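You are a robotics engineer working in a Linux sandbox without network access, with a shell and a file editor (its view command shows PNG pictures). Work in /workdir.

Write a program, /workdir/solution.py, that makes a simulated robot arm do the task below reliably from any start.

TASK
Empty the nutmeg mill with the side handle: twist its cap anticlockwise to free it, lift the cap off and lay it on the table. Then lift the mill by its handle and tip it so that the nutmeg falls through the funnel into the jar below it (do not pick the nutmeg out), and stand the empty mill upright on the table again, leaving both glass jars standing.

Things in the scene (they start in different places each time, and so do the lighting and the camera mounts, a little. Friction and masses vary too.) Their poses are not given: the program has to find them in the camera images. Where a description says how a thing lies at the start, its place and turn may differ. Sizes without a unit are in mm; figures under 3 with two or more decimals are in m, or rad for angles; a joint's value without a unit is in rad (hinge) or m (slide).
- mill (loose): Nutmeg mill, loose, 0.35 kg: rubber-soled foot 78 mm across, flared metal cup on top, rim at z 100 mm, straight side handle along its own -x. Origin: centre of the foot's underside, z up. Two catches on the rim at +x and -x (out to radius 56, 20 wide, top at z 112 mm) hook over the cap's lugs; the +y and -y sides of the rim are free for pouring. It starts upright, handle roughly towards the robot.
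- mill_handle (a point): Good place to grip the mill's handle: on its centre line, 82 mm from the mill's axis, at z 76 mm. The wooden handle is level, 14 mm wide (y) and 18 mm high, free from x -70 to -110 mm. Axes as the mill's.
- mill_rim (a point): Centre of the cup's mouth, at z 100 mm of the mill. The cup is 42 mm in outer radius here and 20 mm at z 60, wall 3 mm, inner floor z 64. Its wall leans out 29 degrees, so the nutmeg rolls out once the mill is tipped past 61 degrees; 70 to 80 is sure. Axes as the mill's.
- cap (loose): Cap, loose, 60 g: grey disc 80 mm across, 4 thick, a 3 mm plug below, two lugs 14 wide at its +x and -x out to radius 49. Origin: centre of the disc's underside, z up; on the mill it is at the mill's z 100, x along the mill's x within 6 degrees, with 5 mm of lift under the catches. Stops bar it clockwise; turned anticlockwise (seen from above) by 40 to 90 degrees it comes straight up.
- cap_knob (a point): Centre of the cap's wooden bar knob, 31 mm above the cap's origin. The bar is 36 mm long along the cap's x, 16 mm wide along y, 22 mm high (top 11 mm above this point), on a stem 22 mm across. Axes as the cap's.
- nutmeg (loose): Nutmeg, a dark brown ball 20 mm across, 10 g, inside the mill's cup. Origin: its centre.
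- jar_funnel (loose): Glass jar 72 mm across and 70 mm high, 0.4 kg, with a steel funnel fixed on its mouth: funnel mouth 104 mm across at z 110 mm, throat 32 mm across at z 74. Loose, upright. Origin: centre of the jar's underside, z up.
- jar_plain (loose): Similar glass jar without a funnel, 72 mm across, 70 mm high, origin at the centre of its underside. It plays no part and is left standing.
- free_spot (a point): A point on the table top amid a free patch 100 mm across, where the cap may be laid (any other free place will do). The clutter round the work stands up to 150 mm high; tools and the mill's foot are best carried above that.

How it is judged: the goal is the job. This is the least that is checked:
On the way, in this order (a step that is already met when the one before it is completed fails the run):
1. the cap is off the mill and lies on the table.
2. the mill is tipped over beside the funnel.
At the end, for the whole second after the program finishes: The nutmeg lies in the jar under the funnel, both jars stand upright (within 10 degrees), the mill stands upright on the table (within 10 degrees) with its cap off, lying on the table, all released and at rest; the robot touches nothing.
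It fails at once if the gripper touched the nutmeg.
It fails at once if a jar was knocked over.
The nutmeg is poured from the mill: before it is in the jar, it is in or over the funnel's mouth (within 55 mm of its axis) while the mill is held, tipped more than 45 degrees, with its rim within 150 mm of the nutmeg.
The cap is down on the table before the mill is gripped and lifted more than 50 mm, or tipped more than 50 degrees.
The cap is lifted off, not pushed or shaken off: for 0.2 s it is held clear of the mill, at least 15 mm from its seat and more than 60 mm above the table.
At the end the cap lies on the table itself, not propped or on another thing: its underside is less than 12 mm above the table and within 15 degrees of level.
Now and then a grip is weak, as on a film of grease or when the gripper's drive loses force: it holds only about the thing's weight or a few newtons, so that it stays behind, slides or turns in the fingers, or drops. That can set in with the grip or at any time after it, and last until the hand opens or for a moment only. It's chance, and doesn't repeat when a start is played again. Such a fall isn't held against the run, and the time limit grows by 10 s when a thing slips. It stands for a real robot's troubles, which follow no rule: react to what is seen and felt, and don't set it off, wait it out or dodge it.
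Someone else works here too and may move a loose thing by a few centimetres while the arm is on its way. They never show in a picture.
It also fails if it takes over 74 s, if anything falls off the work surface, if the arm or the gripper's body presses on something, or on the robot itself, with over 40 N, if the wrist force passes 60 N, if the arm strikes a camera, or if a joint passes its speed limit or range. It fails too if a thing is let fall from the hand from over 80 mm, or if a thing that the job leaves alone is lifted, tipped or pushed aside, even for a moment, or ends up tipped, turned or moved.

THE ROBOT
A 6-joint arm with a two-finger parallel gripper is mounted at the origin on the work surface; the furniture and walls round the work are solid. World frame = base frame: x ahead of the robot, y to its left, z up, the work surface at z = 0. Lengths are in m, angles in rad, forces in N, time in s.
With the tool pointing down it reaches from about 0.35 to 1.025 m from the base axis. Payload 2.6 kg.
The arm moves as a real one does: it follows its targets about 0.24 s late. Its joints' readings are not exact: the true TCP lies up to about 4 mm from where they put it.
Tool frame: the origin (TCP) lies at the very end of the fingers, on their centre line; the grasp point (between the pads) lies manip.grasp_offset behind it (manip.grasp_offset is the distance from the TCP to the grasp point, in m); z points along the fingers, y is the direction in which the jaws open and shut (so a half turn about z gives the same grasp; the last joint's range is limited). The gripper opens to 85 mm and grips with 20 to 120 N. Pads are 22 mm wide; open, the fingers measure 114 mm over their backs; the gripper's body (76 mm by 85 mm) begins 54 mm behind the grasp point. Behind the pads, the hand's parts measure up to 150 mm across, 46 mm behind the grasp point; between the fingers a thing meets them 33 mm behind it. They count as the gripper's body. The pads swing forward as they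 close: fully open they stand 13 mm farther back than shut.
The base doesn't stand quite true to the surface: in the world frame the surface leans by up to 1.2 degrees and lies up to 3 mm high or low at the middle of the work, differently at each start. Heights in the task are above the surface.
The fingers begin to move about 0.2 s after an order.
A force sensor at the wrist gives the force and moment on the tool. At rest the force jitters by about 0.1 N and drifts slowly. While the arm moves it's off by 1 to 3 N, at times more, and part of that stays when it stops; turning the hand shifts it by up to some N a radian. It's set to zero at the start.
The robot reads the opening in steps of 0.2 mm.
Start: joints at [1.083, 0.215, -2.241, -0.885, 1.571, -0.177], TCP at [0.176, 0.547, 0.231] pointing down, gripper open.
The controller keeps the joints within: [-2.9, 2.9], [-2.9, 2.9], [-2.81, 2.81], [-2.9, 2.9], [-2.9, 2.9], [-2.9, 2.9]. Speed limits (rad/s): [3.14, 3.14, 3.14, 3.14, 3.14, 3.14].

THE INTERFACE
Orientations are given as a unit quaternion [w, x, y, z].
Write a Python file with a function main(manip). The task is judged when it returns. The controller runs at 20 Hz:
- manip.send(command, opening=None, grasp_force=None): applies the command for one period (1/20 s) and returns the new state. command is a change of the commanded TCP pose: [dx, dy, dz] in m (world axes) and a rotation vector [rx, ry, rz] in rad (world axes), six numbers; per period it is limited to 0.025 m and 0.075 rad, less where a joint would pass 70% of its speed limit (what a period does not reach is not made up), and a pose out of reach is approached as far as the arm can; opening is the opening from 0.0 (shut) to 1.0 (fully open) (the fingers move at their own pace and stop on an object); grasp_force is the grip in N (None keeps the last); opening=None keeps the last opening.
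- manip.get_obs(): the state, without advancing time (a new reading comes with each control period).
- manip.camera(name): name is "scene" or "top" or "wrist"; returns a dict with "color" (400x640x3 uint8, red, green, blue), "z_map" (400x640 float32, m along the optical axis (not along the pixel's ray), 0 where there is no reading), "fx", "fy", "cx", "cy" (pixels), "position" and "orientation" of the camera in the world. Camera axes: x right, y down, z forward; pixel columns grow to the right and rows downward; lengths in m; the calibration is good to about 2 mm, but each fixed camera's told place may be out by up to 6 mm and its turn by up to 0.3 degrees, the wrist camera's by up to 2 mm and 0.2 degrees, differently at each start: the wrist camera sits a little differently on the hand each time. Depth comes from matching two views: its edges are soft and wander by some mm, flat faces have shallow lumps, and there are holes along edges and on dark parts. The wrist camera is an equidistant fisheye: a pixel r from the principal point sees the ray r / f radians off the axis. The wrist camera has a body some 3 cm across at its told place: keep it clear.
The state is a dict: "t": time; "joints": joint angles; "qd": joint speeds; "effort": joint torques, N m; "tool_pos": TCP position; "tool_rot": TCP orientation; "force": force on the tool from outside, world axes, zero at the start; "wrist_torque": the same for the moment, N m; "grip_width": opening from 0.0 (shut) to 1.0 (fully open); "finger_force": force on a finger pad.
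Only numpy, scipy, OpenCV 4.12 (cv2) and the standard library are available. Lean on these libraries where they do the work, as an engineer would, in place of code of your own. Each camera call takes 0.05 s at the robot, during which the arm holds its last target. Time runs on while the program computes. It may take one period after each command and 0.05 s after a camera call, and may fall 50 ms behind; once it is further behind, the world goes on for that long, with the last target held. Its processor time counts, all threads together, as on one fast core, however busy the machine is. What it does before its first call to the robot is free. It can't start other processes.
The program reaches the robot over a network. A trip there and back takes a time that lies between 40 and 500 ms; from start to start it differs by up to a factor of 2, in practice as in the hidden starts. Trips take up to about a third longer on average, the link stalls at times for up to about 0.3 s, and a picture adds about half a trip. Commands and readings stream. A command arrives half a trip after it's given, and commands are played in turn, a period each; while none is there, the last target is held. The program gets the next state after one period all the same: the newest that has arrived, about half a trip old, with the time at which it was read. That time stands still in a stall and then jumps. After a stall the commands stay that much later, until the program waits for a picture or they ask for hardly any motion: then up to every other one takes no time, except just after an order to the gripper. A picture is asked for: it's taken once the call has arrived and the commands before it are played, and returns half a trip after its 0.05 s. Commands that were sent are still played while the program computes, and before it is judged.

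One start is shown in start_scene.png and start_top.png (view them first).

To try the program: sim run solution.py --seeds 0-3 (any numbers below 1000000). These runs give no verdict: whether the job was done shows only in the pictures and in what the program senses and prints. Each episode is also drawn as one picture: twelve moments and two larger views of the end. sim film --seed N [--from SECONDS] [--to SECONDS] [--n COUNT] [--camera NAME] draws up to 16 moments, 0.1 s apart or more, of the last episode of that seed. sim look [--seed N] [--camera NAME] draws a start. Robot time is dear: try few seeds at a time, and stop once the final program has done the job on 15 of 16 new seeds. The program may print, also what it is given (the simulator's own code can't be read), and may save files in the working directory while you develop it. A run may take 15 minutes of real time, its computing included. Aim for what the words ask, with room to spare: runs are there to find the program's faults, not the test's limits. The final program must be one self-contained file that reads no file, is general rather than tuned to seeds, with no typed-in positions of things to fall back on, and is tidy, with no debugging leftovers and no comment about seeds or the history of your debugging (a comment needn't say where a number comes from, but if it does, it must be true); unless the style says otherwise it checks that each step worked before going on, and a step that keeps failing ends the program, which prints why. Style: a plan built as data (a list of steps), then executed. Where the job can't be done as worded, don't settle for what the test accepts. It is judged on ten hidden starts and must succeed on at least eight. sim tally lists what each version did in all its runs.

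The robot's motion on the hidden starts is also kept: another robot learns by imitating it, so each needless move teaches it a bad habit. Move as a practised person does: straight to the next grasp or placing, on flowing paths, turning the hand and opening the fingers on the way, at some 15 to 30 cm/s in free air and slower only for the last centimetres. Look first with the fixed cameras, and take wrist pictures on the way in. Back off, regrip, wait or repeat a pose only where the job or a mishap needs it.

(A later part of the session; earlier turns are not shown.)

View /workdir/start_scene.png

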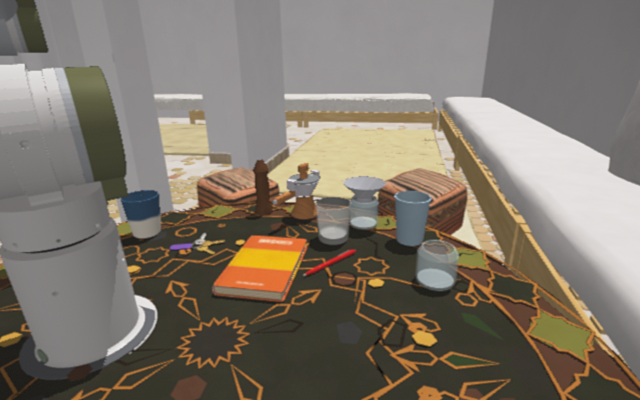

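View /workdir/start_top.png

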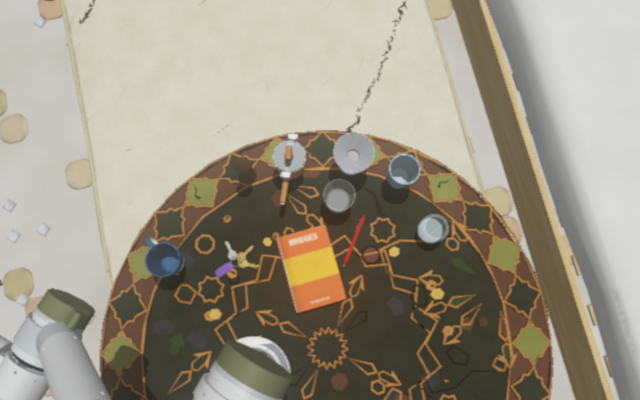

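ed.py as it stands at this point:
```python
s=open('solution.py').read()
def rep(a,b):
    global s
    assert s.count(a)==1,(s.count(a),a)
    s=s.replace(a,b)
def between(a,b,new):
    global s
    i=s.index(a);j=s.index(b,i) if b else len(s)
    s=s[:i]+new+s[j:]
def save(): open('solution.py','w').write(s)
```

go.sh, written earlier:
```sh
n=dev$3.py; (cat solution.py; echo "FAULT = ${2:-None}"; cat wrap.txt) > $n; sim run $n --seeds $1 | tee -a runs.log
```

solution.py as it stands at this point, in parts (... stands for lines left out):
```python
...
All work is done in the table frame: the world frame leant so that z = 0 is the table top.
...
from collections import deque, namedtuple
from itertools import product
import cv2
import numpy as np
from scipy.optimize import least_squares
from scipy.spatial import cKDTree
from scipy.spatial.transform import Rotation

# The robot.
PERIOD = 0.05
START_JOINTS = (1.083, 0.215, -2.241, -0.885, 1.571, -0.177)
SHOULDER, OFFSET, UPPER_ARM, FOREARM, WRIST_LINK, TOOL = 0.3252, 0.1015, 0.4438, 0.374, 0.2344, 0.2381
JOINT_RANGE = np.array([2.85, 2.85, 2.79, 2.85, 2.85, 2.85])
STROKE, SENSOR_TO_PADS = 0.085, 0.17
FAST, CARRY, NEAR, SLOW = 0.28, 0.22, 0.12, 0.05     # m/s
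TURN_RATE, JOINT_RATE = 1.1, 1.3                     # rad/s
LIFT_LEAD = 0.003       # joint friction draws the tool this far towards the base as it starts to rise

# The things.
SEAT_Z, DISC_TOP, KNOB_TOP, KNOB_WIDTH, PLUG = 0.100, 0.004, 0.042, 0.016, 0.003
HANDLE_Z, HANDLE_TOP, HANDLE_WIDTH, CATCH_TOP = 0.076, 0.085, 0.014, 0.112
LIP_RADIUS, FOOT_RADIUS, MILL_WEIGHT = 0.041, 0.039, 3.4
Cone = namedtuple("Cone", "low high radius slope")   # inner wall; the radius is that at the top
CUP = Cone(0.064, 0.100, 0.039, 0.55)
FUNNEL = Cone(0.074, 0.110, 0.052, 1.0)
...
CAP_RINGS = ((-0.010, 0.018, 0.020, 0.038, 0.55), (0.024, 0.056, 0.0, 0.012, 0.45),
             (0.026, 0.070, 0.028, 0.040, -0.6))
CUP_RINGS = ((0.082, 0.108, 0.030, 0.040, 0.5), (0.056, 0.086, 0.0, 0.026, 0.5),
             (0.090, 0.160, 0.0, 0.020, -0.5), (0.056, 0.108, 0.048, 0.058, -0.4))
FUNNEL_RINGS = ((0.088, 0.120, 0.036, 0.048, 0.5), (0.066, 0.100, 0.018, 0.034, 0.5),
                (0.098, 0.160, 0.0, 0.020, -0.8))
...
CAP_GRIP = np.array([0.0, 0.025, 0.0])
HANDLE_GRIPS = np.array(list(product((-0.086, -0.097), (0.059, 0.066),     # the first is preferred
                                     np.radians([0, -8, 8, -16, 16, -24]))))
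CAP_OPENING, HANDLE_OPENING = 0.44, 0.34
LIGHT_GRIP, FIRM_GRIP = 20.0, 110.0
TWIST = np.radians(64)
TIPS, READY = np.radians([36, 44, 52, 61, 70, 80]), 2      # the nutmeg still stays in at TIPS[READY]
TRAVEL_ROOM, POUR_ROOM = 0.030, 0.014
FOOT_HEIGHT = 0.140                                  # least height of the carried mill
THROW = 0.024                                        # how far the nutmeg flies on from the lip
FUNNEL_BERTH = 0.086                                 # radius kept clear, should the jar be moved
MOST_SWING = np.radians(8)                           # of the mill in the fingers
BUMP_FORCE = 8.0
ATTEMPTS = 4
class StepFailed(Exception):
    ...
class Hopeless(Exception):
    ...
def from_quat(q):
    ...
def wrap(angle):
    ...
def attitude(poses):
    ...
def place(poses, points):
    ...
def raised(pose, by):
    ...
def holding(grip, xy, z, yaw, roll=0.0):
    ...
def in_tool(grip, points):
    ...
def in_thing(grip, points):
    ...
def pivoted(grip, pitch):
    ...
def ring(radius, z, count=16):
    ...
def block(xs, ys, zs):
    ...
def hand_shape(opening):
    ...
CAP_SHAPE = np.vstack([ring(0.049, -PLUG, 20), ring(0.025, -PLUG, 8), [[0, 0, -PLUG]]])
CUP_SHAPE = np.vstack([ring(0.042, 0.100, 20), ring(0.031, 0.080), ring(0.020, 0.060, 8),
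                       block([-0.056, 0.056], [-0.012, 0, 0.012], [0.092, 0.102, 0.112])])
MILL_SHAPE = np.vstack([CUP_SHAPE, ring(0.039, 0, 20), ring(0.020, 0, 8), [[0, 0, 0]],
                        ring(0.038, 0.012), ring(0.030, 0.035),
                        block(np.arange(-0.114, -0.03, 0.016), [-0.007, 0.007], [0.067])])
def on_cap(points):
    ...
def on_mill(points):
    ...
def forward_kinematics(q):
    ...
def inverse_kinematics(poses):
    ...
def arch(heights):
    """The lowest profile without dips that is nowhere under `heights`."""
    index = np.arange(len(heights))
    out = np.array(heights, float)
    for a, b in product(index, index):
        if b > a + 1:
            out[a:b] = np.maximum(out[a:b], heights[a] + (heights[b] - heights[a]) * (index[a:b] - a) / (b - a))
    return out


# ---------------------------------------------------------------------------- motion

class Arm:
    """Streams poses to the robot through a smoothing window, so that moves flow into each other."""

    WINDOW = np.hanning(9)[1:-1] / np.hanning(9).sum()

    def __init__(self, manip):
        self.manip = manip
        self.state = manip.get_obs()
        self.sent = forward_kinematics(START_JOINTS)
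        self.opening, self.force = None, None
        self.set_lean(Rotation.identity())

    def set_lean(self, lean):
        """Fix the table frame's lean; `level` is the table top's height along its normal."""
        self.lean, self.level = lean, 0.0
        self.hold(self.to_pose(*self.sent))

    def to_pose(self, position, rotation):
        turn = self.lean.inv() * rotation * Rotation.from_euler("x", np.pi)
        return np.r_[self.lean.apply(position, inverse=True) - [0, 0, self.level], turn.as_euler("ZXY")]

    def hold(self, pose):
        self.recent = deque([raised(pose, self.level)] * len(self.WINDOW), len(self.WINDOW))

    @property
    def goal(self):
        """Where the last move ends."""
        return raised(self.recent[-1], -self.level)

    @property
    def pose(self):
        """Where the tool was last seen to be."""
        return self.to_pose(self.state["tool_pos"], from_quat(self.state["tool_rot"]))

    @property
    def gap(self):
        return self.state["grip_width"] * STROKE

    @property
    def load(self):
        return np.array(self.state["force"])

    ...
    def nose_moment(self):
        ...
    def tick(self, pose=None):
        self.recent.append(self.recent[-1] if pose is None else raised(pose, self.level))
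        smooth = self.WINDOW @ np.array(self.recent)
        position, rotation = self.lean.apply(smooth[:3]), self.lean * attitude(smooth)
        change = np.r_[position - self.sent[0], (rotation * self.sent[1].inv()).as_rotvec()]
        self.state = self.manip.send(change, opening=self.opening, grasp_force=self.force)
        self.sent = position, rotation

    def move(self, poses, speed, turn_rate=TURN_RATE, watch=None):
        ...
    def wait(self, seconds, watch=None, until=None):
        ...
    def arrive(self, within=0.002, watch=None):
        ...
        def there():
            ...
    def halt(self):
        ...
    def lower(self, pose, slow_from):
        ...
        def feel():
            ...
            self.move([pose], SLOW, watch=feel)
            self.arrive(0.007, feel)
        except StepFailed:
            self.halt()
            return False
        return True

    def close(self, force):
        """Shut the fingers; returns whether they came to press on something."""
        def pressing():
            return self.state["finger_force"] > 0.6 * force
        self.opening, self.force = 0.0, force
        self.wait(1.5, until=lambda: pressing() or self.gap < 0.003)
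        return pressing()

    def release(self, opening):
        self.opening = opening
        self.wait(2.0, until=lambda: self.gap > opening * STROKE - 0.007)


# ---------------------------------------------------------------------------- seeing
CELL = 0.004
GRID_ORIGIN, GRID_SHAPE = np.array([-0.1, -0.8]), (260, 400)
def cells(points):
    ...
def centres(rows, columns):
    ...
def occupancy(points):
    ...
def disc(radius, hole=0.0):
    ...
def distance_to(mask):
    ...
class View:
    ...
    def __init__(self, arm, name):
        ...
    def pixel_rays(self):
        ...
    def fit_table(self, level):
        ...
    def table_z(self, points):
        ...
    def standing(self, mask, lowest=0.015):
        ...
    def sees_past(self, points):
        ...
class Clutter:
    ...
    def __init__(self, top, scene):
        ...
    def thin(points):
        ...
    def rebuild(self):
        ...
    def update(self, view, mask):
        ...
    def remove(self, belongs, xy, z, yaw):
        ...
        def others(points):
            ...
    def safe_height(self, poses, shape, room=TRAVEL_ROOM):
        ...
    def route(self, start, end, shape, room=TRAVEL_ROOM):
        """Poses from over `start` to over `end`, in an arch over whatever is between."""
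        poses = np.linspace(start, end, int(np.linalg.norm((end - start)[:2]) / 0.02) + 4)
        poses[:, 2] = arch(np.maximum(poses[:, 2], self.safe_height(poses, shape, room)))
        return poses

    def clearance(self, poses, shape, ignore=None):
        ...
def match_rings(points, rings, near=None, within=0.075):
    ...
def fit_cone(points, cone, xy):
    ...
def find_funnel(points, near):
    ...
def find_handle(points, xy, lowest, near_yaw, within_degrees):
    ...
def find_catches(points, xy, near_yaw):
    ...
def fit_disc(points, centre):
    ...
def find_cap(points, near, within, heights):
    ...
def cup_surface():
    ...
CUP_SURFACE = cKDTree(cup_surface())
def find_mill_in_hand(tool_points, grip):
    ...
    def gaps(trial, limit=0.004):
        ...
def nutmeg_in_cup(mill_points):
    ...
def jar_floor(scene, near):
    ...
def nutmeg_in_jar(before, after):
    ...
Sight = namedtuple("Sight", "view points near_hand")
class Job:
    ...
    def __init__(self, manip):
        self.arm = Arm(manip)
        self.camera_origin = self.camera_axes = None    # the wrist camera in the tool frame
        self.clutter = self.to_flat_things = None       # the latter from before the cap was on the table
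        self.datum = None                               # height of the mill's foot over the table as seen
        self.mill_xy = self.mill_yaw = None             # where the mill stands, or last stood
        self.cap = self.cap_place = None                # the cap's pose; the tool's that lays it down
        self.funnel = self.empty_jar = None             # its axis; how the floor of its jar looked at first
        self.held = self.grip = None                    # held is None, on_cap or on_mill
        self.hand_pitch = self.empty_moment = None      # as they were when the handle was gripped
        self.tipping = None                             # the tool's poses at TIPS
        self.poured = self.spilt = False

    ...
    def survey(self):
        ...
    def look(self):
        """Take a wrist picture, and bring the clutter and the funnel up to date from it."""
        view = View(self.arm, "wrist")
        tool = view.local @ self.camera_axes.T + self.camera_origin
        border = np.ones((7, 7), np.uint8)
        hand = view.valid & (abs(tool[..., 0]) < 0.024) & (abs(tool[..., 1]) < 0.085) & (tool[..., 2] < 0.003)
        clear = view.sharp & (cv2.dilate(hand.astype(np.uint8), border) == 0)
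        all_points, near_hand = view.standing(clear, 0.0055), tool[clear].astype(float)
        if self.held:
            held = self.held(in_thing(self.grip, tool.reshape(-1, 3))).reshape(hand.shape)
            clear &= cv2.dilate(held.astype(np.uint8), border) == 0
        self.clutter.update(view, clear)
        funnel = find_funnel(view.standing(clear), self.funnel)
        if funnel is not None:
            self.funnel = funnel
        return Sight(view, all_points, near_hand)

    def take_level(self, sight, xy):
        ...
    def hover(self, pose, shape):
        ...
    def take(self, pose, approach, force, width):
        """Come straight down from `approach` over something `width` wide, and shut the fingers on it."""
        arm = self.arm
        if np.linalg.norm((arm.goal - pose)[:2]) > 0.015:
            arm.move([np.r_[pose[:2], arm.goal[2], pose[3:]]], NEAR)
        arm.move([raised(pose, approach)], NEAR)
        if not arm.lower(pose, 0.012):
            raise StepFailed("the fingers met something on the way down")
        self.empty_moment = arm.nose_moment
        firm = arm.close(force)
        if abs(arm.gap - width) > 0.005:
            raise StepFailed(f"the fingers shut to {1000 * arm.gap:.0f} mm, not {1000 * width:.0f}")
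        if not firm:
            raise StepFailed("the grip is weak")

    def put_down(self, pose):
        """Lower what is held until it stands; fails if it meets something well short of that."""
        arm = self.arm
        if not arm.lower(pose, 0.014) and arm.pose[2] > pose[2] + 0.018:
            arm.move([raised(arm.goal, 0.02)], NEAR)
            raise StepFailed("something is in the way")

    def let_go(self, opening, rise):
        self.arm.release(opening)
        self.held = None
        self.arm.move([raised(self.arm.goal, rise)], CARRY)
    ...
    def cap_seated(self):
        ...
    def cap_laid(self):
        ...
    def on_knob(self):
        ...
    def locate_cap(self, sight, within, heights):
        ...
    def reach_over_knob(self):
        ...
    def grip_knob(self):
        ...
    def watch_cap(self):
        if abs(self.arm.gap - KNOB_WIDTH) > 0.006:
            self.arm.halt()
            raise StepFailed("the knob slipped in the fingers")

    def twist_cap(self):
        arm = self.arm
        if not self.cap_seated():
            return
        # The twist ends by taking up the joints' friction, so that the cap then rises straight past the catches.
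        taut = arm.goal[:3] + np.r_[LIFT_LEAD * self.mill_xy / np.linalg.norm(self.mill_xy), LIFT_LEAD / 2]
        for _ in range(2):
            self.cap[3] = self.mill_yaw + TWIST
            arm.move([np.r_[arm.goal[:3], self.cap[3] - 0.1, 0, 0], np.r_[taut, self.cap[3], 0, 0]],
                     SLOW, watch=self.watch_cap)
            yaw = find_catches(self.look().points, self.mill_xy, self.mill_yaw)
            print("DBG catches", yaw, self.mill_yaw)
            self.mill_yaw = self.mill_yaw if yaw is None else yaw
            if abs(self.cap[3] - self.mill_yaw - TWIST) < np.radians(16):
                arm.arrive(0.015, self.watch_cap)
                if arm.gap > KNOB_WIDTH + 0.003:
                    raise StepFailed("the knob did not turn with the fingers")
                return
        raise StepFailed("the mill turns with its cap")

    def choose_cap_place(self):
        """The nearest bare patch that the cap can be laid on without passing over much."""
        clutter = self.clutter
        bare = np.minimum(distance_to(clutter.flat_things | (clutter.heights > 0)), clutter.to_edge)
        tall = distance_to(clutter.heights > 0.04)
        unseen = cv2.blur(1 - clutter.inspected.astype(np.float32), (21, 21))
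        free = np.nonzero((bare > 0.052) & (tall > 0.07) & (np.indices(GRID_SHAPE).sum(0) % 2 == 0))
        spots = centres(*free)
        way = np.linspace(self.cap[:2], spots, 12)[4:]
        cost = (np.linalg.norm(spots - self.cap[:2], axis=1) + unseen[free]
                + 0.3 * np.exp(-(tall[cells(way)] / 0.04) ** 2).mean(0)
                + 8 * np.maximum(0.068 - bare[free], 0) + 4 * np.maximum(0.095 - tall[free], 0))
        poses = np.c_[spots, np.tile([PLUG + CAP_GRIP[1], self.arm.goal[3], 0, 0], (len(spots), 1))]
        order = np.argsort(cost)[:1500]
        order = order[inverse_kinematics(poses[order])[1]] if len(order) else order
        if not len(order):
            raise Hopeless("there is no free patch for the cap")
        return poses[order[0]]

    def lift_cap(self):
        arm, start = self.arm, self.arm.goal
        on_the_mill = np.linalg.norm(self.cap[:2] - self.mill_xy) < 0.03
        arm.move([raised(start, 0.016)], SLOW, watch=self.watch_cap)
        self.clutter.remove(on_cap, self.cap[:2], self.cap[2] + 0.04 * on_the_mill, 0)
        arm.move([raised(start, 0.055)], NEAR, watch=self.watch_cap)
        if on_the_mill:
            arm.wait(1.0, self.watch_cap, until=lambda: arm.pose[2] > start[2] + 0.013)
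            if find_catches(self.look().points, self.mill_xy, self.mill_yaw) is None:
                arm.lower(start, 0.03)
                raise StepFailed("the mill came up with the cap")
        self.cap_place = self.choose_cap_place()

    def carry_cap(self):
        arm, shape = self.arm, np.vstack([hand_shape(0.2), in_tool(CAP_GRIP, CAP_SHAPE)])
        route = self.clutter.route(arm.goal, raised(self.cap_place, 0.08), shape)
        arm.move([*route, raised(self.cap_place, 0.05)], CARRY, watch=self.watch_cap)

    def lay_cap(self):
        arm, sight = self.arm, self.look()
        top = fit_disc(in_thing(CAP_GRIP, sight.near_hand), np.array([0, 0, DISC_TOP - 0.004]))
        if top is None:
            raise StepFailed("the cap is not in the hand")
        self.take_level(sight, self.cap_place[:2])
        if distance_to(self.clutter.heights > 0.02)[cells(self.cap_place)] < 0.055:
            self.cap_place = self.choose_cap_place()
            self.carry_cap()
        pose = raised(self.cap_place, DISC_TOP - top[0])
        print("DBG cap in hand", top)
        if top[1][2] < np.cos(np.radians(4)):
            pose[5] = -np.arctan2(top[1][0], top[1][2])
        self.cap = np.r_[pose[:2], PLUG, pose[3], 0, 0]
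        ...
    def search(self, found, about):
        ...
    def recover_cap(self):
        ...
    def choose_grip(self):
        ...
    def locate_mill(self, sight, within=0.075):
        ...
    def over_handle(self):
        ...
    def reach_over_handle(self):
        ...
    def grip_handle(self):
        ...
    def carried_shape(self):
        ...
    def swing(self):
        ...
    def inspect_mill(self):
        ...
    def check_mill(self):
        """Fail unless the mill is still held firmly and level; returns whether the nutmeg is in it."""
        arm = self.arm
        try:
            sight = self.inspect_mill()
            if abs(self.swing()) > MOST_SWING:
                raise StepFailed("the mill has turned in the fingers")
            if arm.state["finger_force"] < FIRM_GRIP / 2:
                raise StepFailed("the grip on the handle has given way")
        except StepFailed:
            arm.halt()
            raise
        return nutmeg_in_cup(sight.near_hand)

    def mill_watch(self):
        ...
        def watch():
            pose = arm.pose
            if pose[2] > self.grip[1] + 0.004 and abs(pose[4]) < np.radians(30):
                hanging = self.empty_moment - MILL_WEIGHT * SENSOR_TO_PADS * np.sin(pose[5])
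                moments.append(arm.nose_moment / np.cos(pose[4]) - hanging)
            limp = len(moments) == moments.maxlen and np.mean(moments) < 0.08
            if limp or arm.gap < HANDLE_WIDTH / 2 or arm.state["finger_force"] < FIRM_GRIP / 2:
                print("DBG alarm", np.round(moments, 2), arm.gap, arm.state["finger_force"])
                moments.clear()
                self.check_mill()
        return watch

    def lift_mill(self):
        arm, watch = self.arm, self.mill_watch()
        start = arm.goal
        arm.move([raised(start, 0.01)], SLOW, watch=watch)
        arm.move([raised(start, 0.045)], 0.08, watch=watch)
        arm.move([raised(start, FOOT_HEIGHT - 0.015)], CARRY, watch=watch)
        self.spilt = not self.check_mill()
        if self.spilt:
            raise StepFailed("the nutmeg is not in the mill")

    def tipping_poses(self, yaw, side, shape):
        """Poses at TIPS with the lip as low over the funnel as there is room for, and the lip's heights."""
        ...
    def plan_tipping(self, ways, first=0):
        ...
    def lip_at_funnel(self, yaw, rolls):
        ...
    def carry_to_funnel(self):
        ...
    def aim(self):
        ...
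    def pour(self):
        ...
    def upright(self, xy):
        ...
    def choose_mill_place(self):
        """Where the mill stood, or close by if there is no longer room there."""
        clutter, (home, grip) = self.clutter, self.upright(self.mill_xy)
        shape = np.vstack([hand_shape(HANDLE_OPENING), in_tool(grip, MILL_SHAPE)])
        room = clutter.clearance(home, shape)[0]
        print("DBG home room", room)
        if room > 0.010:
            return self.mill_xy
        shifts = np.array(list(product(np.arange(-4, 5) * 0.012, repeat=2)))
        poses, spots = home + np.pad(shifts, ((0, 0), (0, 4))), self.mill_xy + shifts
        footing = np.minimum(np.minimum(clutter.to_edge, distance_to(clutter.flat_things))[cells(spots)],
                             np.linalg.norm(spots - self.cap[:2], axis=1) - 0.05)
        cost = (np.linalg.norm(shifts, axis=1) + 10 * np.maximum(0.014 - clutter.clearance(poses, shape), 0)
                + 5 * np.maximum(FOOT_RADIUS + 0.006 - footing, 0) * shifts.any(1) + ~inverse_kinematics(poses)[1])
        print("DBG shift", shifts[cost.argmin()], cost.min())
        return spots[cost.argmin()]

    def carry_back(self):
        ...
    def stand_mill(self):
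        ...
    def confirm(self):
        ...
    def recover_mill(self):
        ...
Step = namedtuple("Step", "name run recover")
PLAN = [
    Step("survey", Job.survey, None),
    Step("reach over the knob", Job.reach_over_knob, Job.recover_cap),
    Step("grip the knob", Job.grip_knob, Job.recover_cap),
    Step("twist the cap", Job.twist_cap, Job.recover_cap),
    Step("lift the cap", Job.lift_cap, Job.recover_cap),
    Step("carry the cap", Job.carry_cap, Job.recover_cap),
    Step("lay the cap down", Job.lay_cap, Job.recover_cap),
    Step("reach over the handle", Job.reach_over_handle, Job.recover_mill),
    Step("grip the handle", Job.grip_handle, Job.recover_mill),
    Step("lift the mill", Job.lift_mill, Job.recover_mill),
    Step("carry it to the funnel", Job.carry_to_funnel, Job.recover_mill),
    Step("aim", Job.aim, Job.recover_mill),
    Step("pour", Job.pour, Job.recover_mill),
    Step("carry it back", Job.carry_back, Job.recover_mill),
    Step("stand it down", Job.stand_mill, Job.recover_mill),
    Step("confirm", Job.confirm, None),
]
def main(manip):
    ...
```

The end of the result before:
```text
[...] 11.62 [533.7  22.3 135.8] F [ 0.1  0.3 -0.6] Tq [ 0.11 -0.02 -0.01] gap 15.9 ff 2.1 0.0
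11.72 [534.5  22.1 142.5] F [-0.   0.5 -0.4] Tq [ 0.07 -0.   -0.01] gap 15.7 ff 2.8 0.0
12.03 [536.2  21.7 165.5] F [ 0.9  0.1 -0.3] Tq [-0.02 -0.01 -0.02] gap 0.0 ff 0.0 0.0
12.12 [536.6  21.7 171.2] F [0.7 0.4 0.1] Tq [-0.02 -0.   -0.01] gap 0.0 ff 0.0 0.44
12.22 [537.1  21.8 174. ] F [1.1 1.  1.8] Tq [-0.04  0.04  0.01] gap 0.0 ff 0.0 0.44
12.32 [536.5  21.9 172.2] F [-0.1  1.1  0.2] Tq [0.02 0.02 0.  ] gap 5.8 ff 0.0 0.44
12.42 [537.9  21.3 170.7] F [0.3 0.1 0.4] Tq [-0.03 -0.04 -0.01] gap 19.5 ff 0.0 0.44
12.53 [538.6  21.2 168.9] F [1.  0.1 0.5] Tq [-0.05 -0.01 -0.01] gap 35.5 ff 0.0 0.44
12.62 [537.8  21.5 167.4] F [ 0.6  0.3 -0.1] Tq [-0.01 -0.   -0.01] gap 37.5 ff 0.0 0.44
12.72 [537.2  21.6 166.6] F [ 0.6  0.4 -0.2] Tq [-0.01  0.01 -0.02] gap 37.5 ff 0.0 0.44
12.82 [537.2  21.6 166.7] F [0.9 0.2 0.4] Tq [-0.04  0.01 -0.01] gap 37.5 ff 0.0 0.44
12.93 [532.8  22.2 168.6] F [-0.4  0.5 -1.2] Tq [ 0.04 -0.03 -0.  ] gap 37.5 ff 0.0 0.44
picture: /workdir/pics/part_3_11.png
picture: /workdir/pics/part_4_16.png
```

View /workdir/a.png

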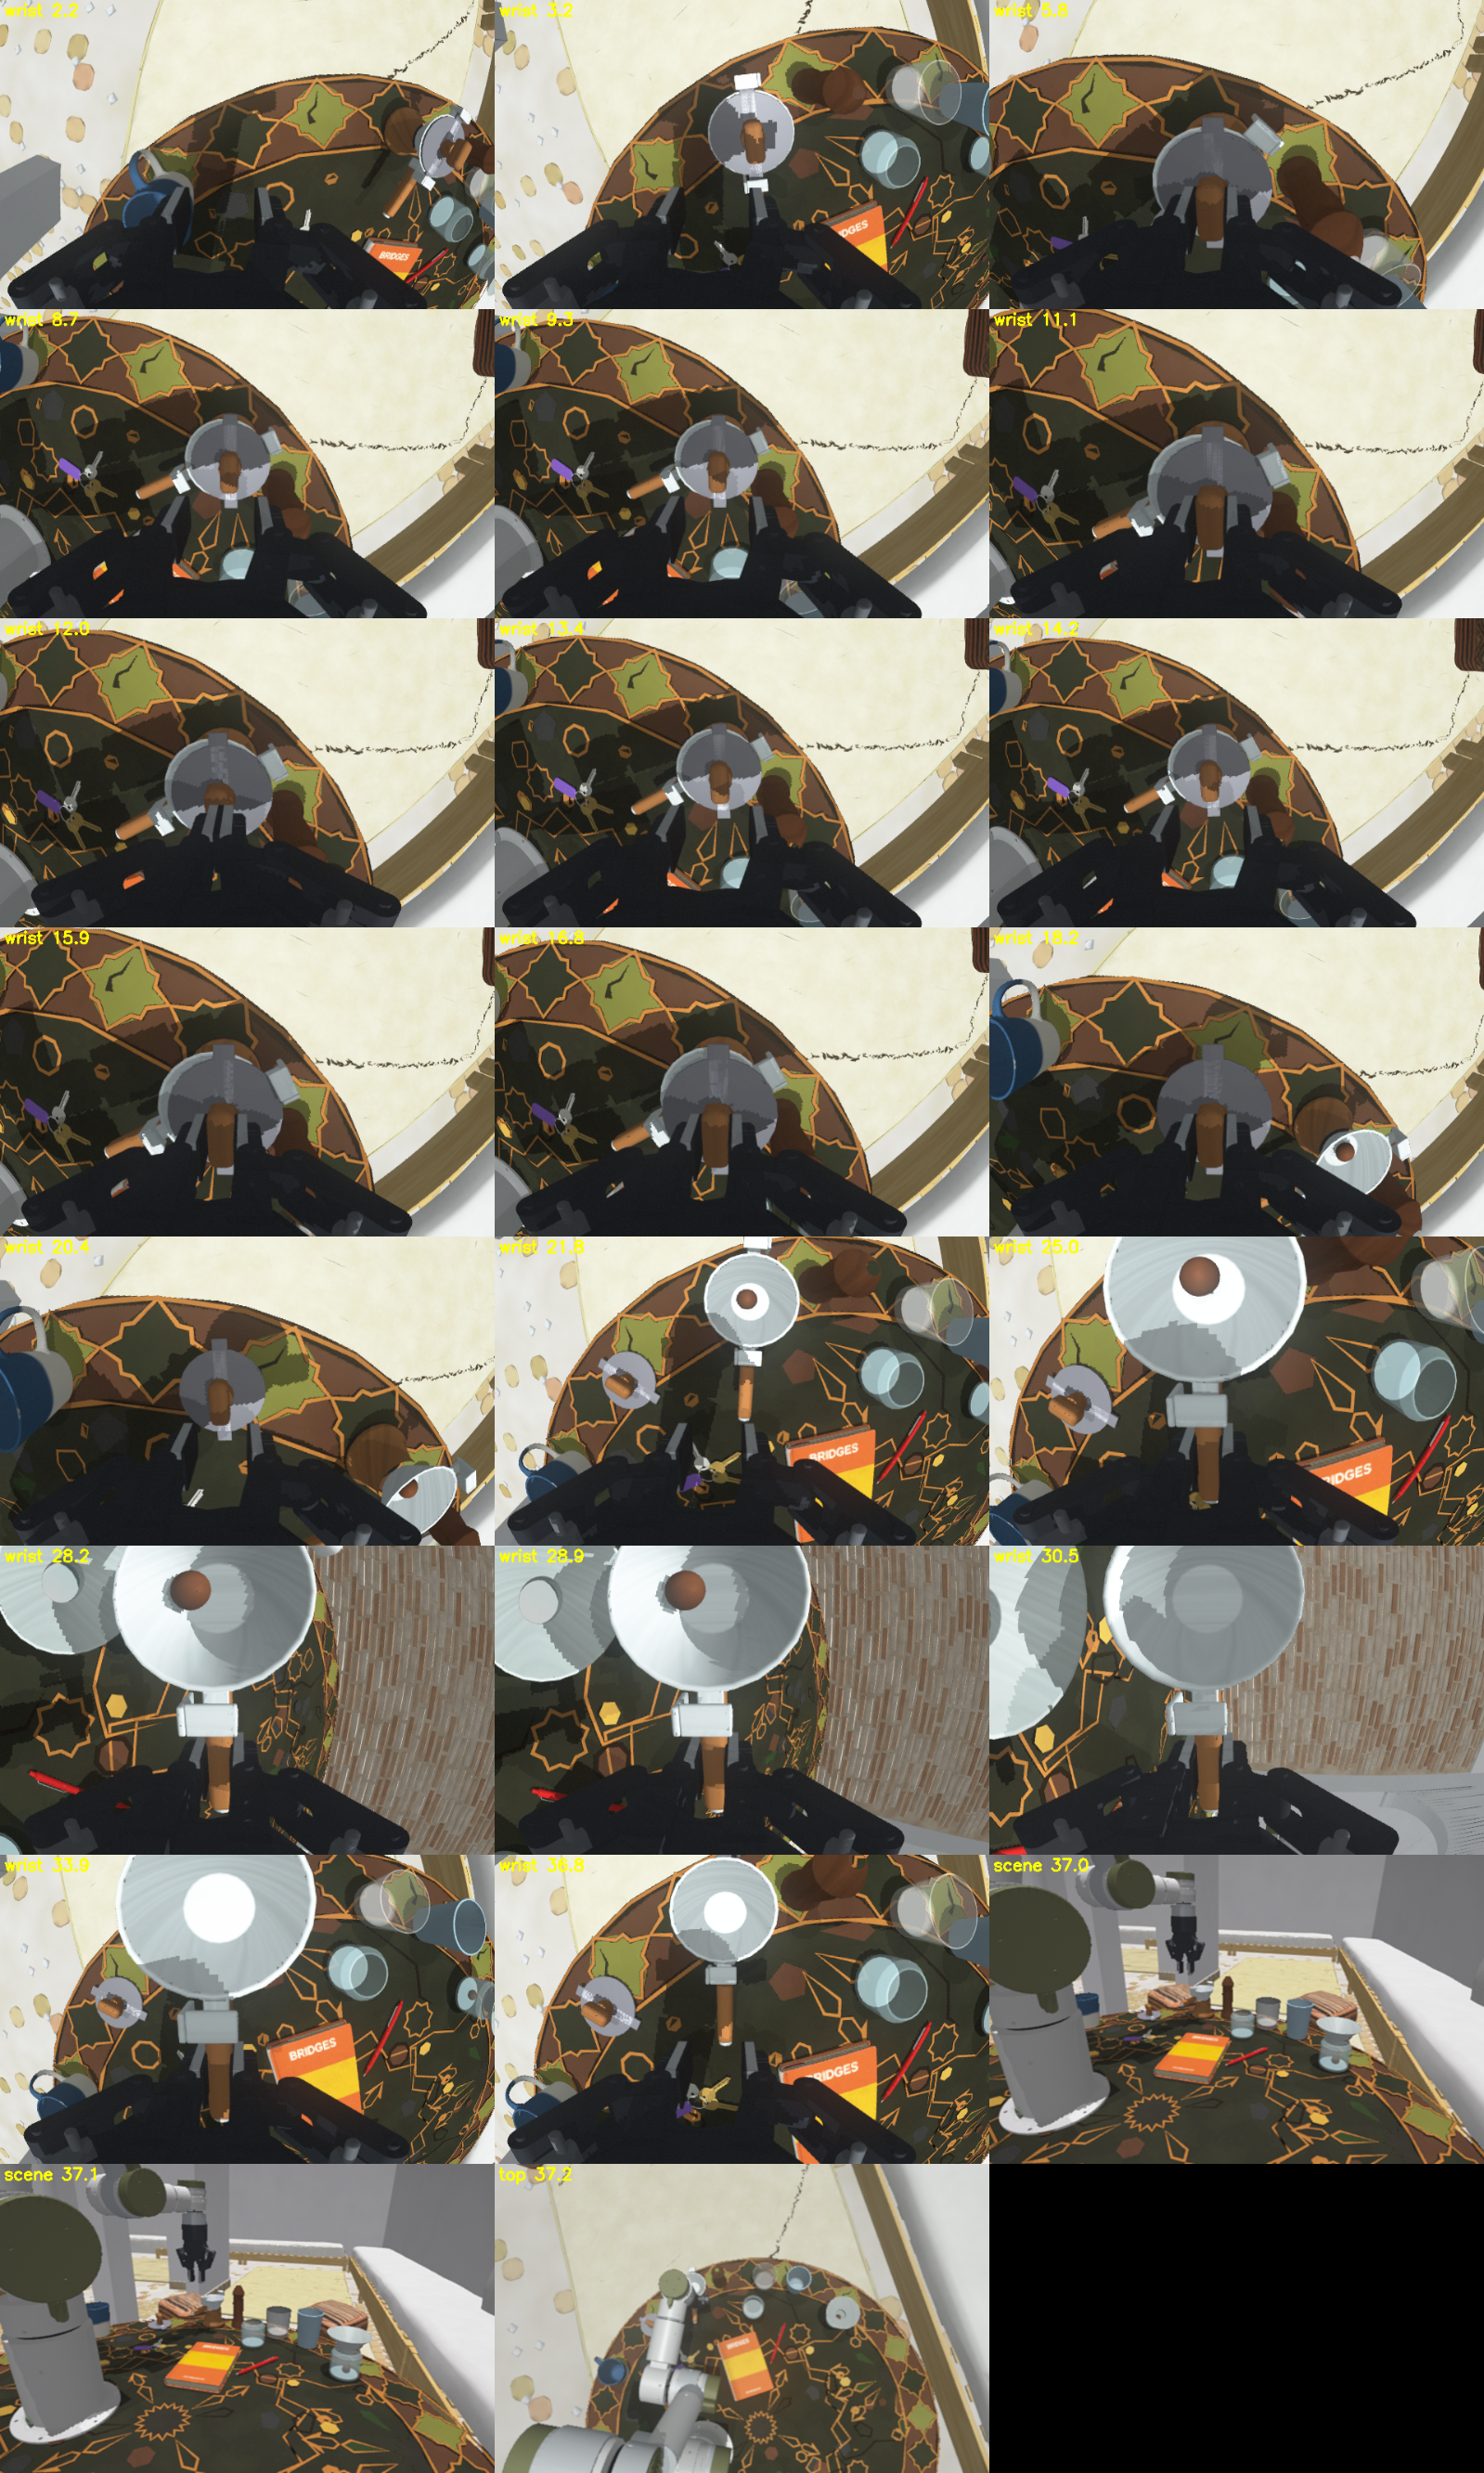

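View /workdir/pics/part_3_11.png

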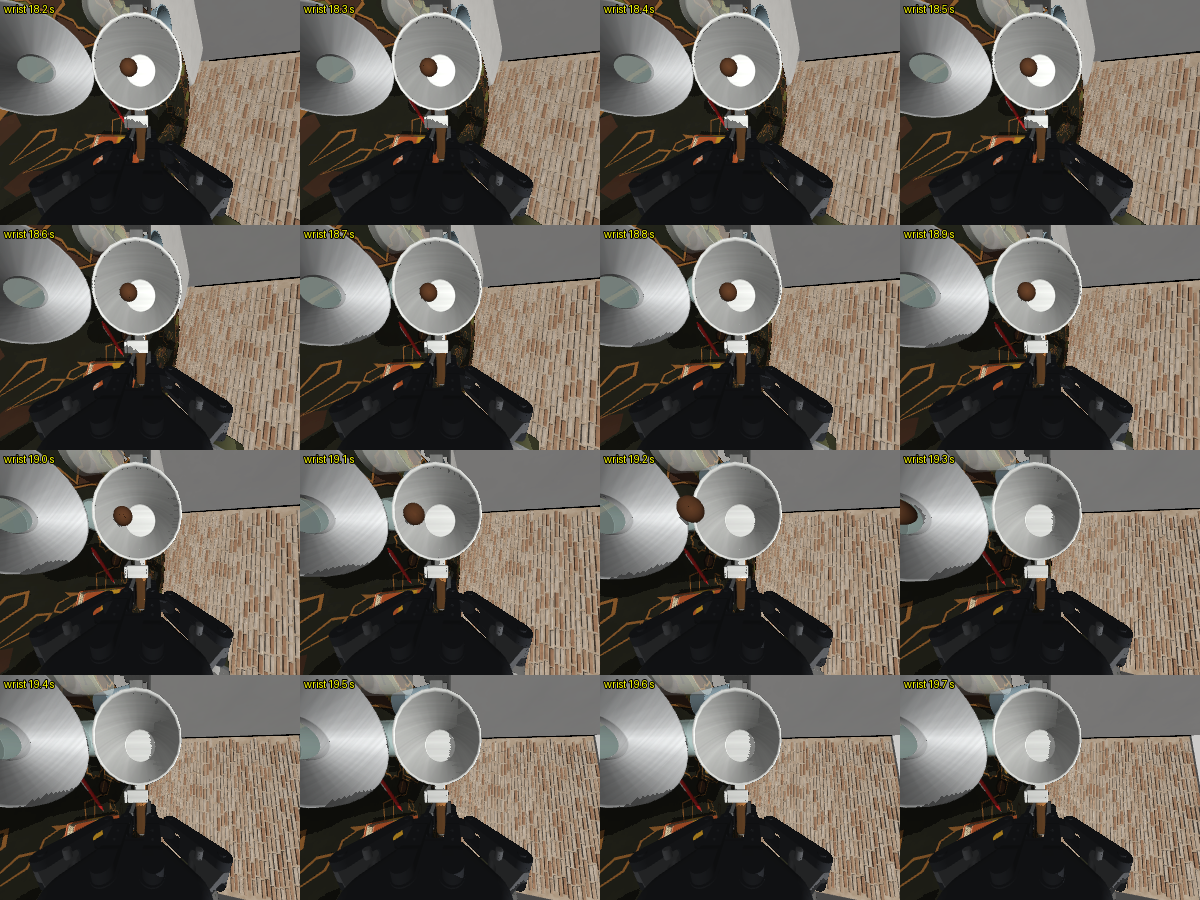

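```bash
cd /workdir; python3 - <<'E'
from ed import *
between('        position, rotation = self.lean.apply(smooth[:3])','    def move(','''        shift = self.lean.apply(smooth[:3]) - self.sent[0]
        turn = (self.lean * attitude(smooth) * self.sent[1].inv()).as_rotvec()
        share = 1 / max(1, np.linalg.norm(shift) / MOST_SHIFT, np.linalg.norm(turn) / MOST_TURN)
        self.state = self.manip.send(share * np.r_[shift, turn], opening=self.opening, grasp_force=self.force)
        self.sent = self.sent[0] + share * shift, Rotation.from_rotvec(share * turn) * self.sent[1]

''')
rep('LIFT_LEAD = 0.003 ','MOST_SHIFT, MOST_TURN = 0.015, 0.065                 # per period, so that no command is cut short\nLIFT_LEAD = 0.003 ')
rep('''    @property
    def load(self):''','''    @property
    def gripping(self):
        """Whether the pads press with most of the force ordered."""
        return self.state["finger_force"] > 0.55 * self.force

    @property
    def load(self):''')
between('    def close(self','    def release','''    def close(self, force):
        self.opening, self.force = 0.0, force
        self.wait(1.0, until=lambda: self.gripping or self.gap < 0.003)

''')
between('        firm = arm.close(force)','    def put_down','''        arm.close(force)
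        self.make_firm(width)

    def make_firm(self, width):
        """Check the grip on something that still stands by itself; if it is weak, open a little and shut again."""
        arm = self.arm
        for _ in range(ATTEMPTS):
            if abs(arm.gap - width) > 0.005:
                raise StepFailed(f"the fingers stand {1000 * arm.gap:.0f} mm apart, not {1000 * width:.0f}")
            if arm.gripping:
                return
            print("         the grip is weak: gripping again")
            arm.release((width + 0.014) / STROKE)
            arm.close(arm.force)
        raise StepFailed("the grip stays weak")

''')
rep('''            self.arm.halt()
            raise StepFailed("the knob slipped''','''            raise StepFailed("the knob slipped''')
rep('''                if arm.gap > KNOB_WIDTH + 0.003:
                    raise StepFailed("the knob did not turn with the fingers")
''','''                self.make_firm(KNOB_WIDTH)
''')
between('    def lift_cap','    def carry_cap','''    def lift_cap(self):
        arm, start = self.arm, self.arm.goal
        on_the_mill = np.linalg.norm(self.cap[:2] - self.mill_xy) < 0.03

        def watch():
            if not arm.gripping:
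                raise StepFailed("the knob slipped in the fingers")
        try:
            arm.move([raised(start, 0.016)], SLOW, watch=watch)
            self.clutter.remove(on_cap, self.cap[:2], self.cap[2] + 0.04 * on_the_mill, 0)
            arm.move([raised(start, 0.055)], NEAR, watch=watch)
            if on_the_mill:
                arm.wait(1.0, watch, until=lambda: arm.pose[2] > start[2] + 0.013)
                if find_catches(self.look().points, self.mill_xy, self.mill_yaw) is None:
                    raise StepFailed("the mill came up with the cap")
        except StepFailed:
            # Stop the rise; what still hangs in the fingers is put back rather than dropped.
            arm.halt()
            arm.wait(0.5)
            if arm.gap > KNOB_WIDTH / 2:
                hanging = fit_disc(in_thing(CAP_GRIP, self.look().near_hand), np.array([0, 0, -0.004]))
                sunk = 0 if hanging is None else max(DISC_TOP - hanging[0], 0)
                arm.lower(raised(start, sunk), 0.03)
            raise
        self.cap_place = self.choose_cap_place()

''')
rep('(np.indices(GRID_SHAPE).sum(0) % 2 == 0))','(np.indices(GRID_SHAPE) % 2 == 0).all(0))')
between('        order = np.argsort(cost)[:1500]','    def lift_cap','''        for batch in np.array_split(poses[np.argsort(cost)], len(poses) // 100 + 1) if len(poses) else ():
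            roomy = clutter.safe_height(batch, hand_shape(HANDLE_OPENING), POUR_ROOM) < batch[:, 2]
            good = batch[roomy & inverse_kinematics(batch)[1]]
            if len(good):
                return good[0]
        raise Hopeless("there is no free patch for the cap")

''')
rep('if arm.state["finger_force"] < FIRM_GRIP / 2:','if not arm.gripping:')
rep('if limp or arm.gap < HANDLE_WIDTH / 2 or arm.state["finger_force"] < FIRM_GRIP / 2:','if limp or arm.gap < HANDLE_WIDTH / 2 or not arm.gripping:')
rep('''        if funnel is not None:
            self.funnel = funnel
        return Sight(view, all_points, near_hand)''','''        self.funnel_seen = funnel is not None
        if self.funnel_seen:
            self.funnel = funnel
        return Sight(view, all_points, near_hand)''')
rep('self.poured = self.spilt = False','self.funnel_seen = self.poured = self.spilt = False')
rep('''            self.check_mill()
            shift = self.funnel''','''            self.check_mill()
            if not self.funnel_seen:
                scene = View(arm, "scene")
                xy, score = match_rings(scene.standing(scene.sharp), FUNNEL_RINGS, aimed_at, 0.12)
                if score > 0.4 and np.linalg.norm(xy - aimed_at) > 0.02:
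                    self.funnel = xy
            shift = self.funnel''')
save()
E
python3 - <<'E'
import pickle,glob,numpy as np
for f in sorted(glob.glob('/workdir/data/r_*')):
    log,_=pickle.load(open(f,'rb'));q=np.array([o['joints'] for _,_,o in log]);t=np.array([o['t'] for _,_,o in log])
    print(f[-13:],'q3min %.2f at %.1f'%(q[:,2].min(),t[q[:,2].argmin()]),'q4',q[:,3].min().round(2),q[:,3].max().round(2),'q5',q[:,4].min().round(2),q[:,4].max().round(2),'q6',q[:,5].min().round(2),q[:,5].max().round(2))
E
```

```text
217731428.pkl q3min -2.61 at 2.7 q4 -1.67 0.62 q5 0.61 1.59 q6 -1.06 1.29
218061235.pkl q3min -2.77 at 11.5 q4 -2.07 0.64 q5 0.85 1.6 q6 -0.97 1.38
218065666.pkl q3min -2.67 at 14.3 q4 -1.97 0.38 q5 1.57 2.56 q6 -2.53 -0.1
218080334.pkl q3min -2.71 at 20.8 q4 -1.95 0.56 q5 0.81 1.59 q6 -0.73 1.38
218290130.pkl q3min -2.66 at 14.9 q4 -1.83 0.51 q5 1.57 2.38 q6 -1.54 -0.15
218296055.pkl q3min -2.68 at 11.6 q4 -1.93 0.97 q5 1.16 1.59 q6 -0.92 1.48
218297610.pkl q3min -2.71 at 15.1 q4 -1.83 1.01 q5 0.98 1.57 q6 -1.29 1.46
218308578.pkl q3min -2.76 at 11.2 q4 -2.1 0.34 q5 1.57 2.49 q6 -1.36 0.03
218489314.pkl q3min -2.76 at 9.1 q4 -2.06 0.32 q5 1.57 2.5 q6 -1.32 -0.14
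218512157.pkl q3min -2.74 at 14.5 q4 -1.95 0.65 q5 1.57 2.2 q6 -1.59 -0.18
218513082.pkl q3min -2.71 at 14.6 q4 -1.87 0.46 q5 1.56 2.35 q6 -1.37 -0.16
218540321.pkl q3min -2.78 at 26.1 q4 -2.16 0.5 q5 1.48 2.39 q6 -1.67 0.13
218550380.pkl q3min -2.64 at 11.8 q4 -1.91 0.39 q5 0.63 1.57 q6 -1.17 1.32
218579644.pkl q3min -2.68 at 14.4 q4 -1.87 0.56 q5 0.61 1.58 q6 -1.2 1.31
218839762.pkl q3min -2.77 at 11.3 q4 -2.16 0.53 q5 0.61 1.57 q6 -1.01 1.33
218861566.pkl q3min -2.71 at 14.5 q4 -1.88 0.5 q5 1.56 2.35 q6 -1.37 -0.16
218936587.pkl q3min -2.68 at 24.7 q4 -1.87 0.72 q5 0.74 1.58 q6 -1.34 1.38
219053159.pkl q3min -2.74 at 14.1 q4 -1.92 0.67 q5 1.56 1.99 q6 -1.5 -0.17
219078939.pkl q3min -2.77 at 9.6 q4 -2.1 0.83 q5 1.56 2.12 q6 -1.46 -0.15
219106054.pkl q3min -2.63 at 21.2 q4 -1.81 0.37 q5 1.57 2.45 q6 -1.37 0.03
```

```bash
cd /workdir; python3 - <<'E'
from ed import *
rep('''        poses[:, 2] = arch(np''','''        for _ in range(5):      # a straight line may pass closer to the base than the elbow can fold
            poses[1:-1, :2] *= 1 + 0.015 * (inverse_kinematics(poses[1:-1])[0][:, 2:3] < -FOLDED)
        poses[:, 2] = arch(np''')
rep('STROKE, SENSOR','FOLDED = 2.74                                        # joint 3 is best kept short of this\nSTROKE, SENSOR')
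rep('''            good = batch[roomy & inverse_kinematics(batch)[1]]
''','''            joints, reachable = inverse_kinematics(raised(batch, 0.06))
            good = batch[roomy & reachable & (joints[:, 2] > -FOLDED)]
''')
save()
w=open('wrap.txt').read()
w=w.replace("s.log.append((c, opening, o))\n","s.log.append((c, opening, o)); o = s.mask(o)\n").replace("def get_obs(s): return manip.get_obs()","""def get_obs(s): return s.mask(manip.get_obs())
        def mask(s, o):
            return dict(o, finger_force=107.0) if s.left and len(FAULT) > 5 and o["grip_width"] > .1 else o""")
open('wrap.txt','w').write(w)
E
sh go.sh 17 '("lift the mill",1,200,0.1635,20,1)' a > fa.txt & sh go.sh 18 '("carry the cap",3,4,0.25,20)' b > fb.txt & 
(sed 's/if room > 0.010:/if room > 0.0299:/;s/0.014 - clutter.clearance(poses, shape)/0.028 - clutter.clearance(poses, shape)/' solution.py; echo 'FAULT=("lift the cap",8,3,0.2,20)'; cat wrap.txt) > devc.py; sim run devc.py --seeds 12 | tee -a runs.log > fc.txt; wait; cat fa.txt fb.txt fc.txt | grep -v "DBG \(survey\|catches\|fun\|nutmeg\)"
```

```text
seed 17: ran (33.01 s, 0.44 s of it while the program computed)
  peaks (forces smoothed over 0.04 s; joint_speed as a share of its limit): {'wrist_N': 8.99, 'joint_speed': 0.4}
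  printed:
      0.0 s  survey
      0.2 s  reach over the knob
    DBG cap [ 0.5147 -0.0925  0.1    -0.1523  0.      0.    ] moved [ 0.0007 -0.0025] 0.0023
      3.6 s  grip the knob
    DBG cap [ 0.5182 -0.097   0.1    -0.2903  0.      0.    ] moved [ 0.0035 -0.0044] 0.0023
      5.3 s  twist the cap
      6.7 s  lift the cap
      7.6 s  carry the cap
      9.0 s  lay the cap down
    DBG cap in hand (np.float64(0.003200846567483254), array([-5.64289526e-03, -9.78545719e-04,  9.99983600e-01]))
    DBG cap [0.4152 0.0896 0.0028 0.665  0.     0.    ] moved [ 0.0012 -0.0004] 0.0023
     11.4 s  reach over the handle
     12.4 s  grip the handle
    DBG mill [ 0.517  -0.0976] -0.362 moved [-0.0011 -0.0006] 0.033 0.9982456
    DBG grip [-0.086  0.059  0.   ] 0.03 0.03 0.0
     14.3 s  lift the mill
    INJECT ('lift the mill', 1, 200, 0.1635, 20, 1) 14.35
    DBG alarm [-0.05 -0.05 -0.08 -0.05 -0.05] 0.013952341920374709 107.0
    DBG in hand [-0.086  0.059  0.   ] [-0.0827  0.0631 -0.2137] 15.38
             failed: the mill has turned in the fingers
    DBG in hand [-0.0827  0.0631 -0.2137] [-0.0824  0.0651 -0.3389] 15.57
    DBG home room 0.017701001536925914
    DBG mill [ 0.5184 -0.0976] -0.355 moved [ 0.0014 -0.0001] 0.007 0.9946742
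     19.1 s  reach over the handle
     19.4 s  grip the handle
    DBG mill [ 0.5184 -0.0978] -0.362 moved [ 0.     -0.0001] -0.007 0.9964286
    DBG grip [-0.086  0.059  0.   ] 0.03 0.03 0.0
     21.5 s  lift the mill
    DBG in hand [-0.086  0.059  0.   ] [-0.0852  0.0614  0.0068] 22.62
     22.6 s  carry it to the funnel
    DBG pour [ 0.43  -0.116  0.171 -0.383  1.396  0.   ] [0.22  0.192 0.164 0.155 0.147 0.138]
     24.0 s  aim
    DBG in hand [-0.086  0.059  0.   ] [-0.0848  0.0608  0.0026] 24.53
    DBG aim [-0.0005 -0.0023]
     24.5 s  pour
    DBG in hand [-0.086  0.059  0.   ] [-0.0853  0.0616  0.0011] 26.13
     26.1 s  carry it back
     28.0 s  stand it down
    DBG in hand [-0.086  0.059  0.   ] [-0.0847  0.0611 -0.014 ] 28.14
    DBG home room 0.01734915781711398
     30.5 s  confirm
    DBG mill [ 0.5186 -0.0979] -0.362 moved [ 0.0002 -0.0002] -0.0 0.99298245
    DBG jar 0.196
             the nutmeg is in the jar
    Done.
    end 31.4333
    data/r_219363104.pkl
seed 17 drawn, picture: /workdir/pics/film_33_17.png
1 run
seed 18: ran (30.69 s, 0.42 s of it while the program computed)
  peaks (forces smoothed over 0.04 s; joint_speed as a share of its limit): {'wrist_N': 9.72, 'joint_speed': 0.4}; upsets: ['jar_funnel was moved 35 mm at 4.4 s']
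  printed:
      0.0 s  survey
      0.2 s  reach over the knob
    DBG cap [ 0.5202 -0.0097  0.1    -0.4376  0.      0.    ] moved [-0.0018 -0.0037] 0.0026
      3.6 s  grip the knob
    DBG cap [ 0.5225 -0.0129  0.1    -0.4472  0.      0.    ] moved [ 0.0023 -0.0032] 0.0026
      5.1 s  twist the cap
      6.5 s  lift the cap
      7.3 s  carry the cap
    INJECT ('carry the cap', 3, 4, 0.25, 20) 7.4083
             failed: the knob slipped in the fingers
    DBG cap [ 0.5236 -0.0051  0.1     0.522   0.      0.    ] moved [0.001  0.0078] 0.0026
      9.3 s  reach over the knob
     10.2 s  grip the knob
    DBG cap [ 0.5255 -0.0059  0.1002  0.4593  0.      0.    ] moved [ 0.0019 -0.0008] 0.0026
     11.7 s  twist the cap
     11.9 s  lift the cap
     12.8 s  carry the cap
     13.9 s  lay the cap down
    DBG cap in hand (np.float64(0.003369864135970999), array([-1.53473013e-03,  5.32416730e-04,  9.99998681e-01]))
    DBG cap [0.4296 0.1689 0.003  0.568  0.     0.    ] moved [-0.0004 -0.0011] 0.0026
     16.3 s  reach over the handle
     17.5 s  grip the handle
    DBG mill [ 0.5216 -0.0124] -0.511 moved [-0.0039 -0.0064] 0.193 0.9946742
    DBG grip [-0.086  0.059  0.   ] 0.03 0.03 0.0
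     19.5 s  lift the mill
    DBG in hand [-0.086  0.059  0.   ] [-0.0855  0.0604 -0.0043] 20.73
     20.7 s  carry it to the funnel
    DBG pour [ 0.406 -0.125  0.171 -0.69  -1.396  0.   ] [0.22  0.192 0.164 0.155 0.147 0.138]
     22.1 s  aim
    DBG in hand [-0.086  0.059  0.   ] [-0.0857  0.0607  0.0022] 22.61
    DBG aim [0.0006 0.0014]
     22.6 s  pour
    DBG in hand [-0.086  0.059  0.   ] [-0.0857  0.0609 -0.0035] 24.15
     24.1 s  carry it back
     26.1 s  stand it down
    DBG in hand [-0.086  0.059  0.   ] [-0.0851  0.0602 -0.0174] 26.23
    DBG home room 0.018672644873292236
     28.4 s  confirm
    DBG mill [ 0.5226 -0.0128] -0.513 moved [ 0.001  -0.0005] -0.002 1.0
    DBG jar 0.254
             the nutmeg is in the jar
    Done.
    end 29.1333
    data/r_219383454.pkl
seed 18 drawn, picture: /workdir/pics/film_32_18.png
1 run
seed 12: ran (33.61 s, 0.41 s of it while the program computed)
  peaks (forces smoothed over 0.04 s; joint_speed as a share of its limit): {'wrist_N': 19.31, 'joint_speed': 0.4}
  printed:
      0.0 s  survey
      0.3 s  reach over the knob
    DBG cap [ 0.5573 -0.0532  0.1    -0.2306  0.      0.    ] moved [-0.0047 -0.0032] 0.0023
      3.8 s  grip the knob
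    DBG cap [ 0.562  -0.0564  0.1    -0.1426  0.      0.    ] moved [ 0.0047 -0.0032] 0.0023
      5.4 s  twist the cap
      6.9 s  lift the cap
    INJECT ('lift the cap', 8, 3, 0.2, 20) 7.2167
             failed: the knob slipped in the fingers
    DBG cap [ 0.5709 -0.0608  0.1036  0.9192 -0.3681 -0.0089] moved [ 0.0089 -0.0044] 0.0023
      9.6 s  reach over the knob
     10.6 s  grip the knob
    DBG cap [ 0.5712 -0.0581  0.1033  0.9012 -0.3718 -0.0171] moved [0.0003 0.0026] 0.0023
     12.3 s  twist the cap
     12.3 s  lift the cap
     13.2 s  carry the cap
     14.9 s  lay the cap down
    DBG cap in hand (np.float64(0.0034454623663393285), array([-0.00371595, -0.01812016,  0.99982891]))
    DBG cap [0.4202 0.1681 0.0031 0.9129 0.     0.    ] moved [-0.0018 -0.0019] 0.0023
     17.4 s  reach over the handle
     18.5 s  grip the handle
    DBG mill [ 0.5606 -0.0563] -0.157 moved [-0.0014  0.0001] 0.015 0.9964286
    DBG grip [-0.086  0.059  0.   ] 0.0131 0.0131 0.09
     20.5 s  lift the mill
    DBG in hand [-0.086  0.059  0.   ] [-0.0852  0.0613  0.0009] 21.72
     21.7 s  carry it to the funnel
    DBG pour [ 0.304 -0.29   0.171 -0.371  1.396  0.   ] [0.22  0.192 0.164 0.155 0.147 0.138]
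     23.6 s  aim
    DBG in hand [-0.086  0.059  0.   ] [-0.0851  0.0612  0.0049] 24.2
    DBG aim [-0.0018 -0.0038]
     24.2 s  pour
    DBG in hand [-0.086  0.059  0.   ] [-0.0845  0.0608 -0.0142] 25.77
     25.8 s  carry it back
     28.2 s  stand it down
    DBG in hand [-0.086  0.059  0.   ] [-0.0846  0.0611 -0.0199] 28.38
    DBG home room 0.013075457132428485
    DBG shift [0.012 0.012] 0.11803255733089175
     31.0 s  confirm
    DBG mill [ 0.5728 -0.0441] -0.153 moved [0.0002 0.0001] 0.004 0.9946742
    DBG jar 0.196
             the nutmeg is in the jar
    Done.
    end 31.9583
    data/r_219370429.pkl
seed 12 drawn, picture: /workdir/pics/film_31_12.png
1 run
```

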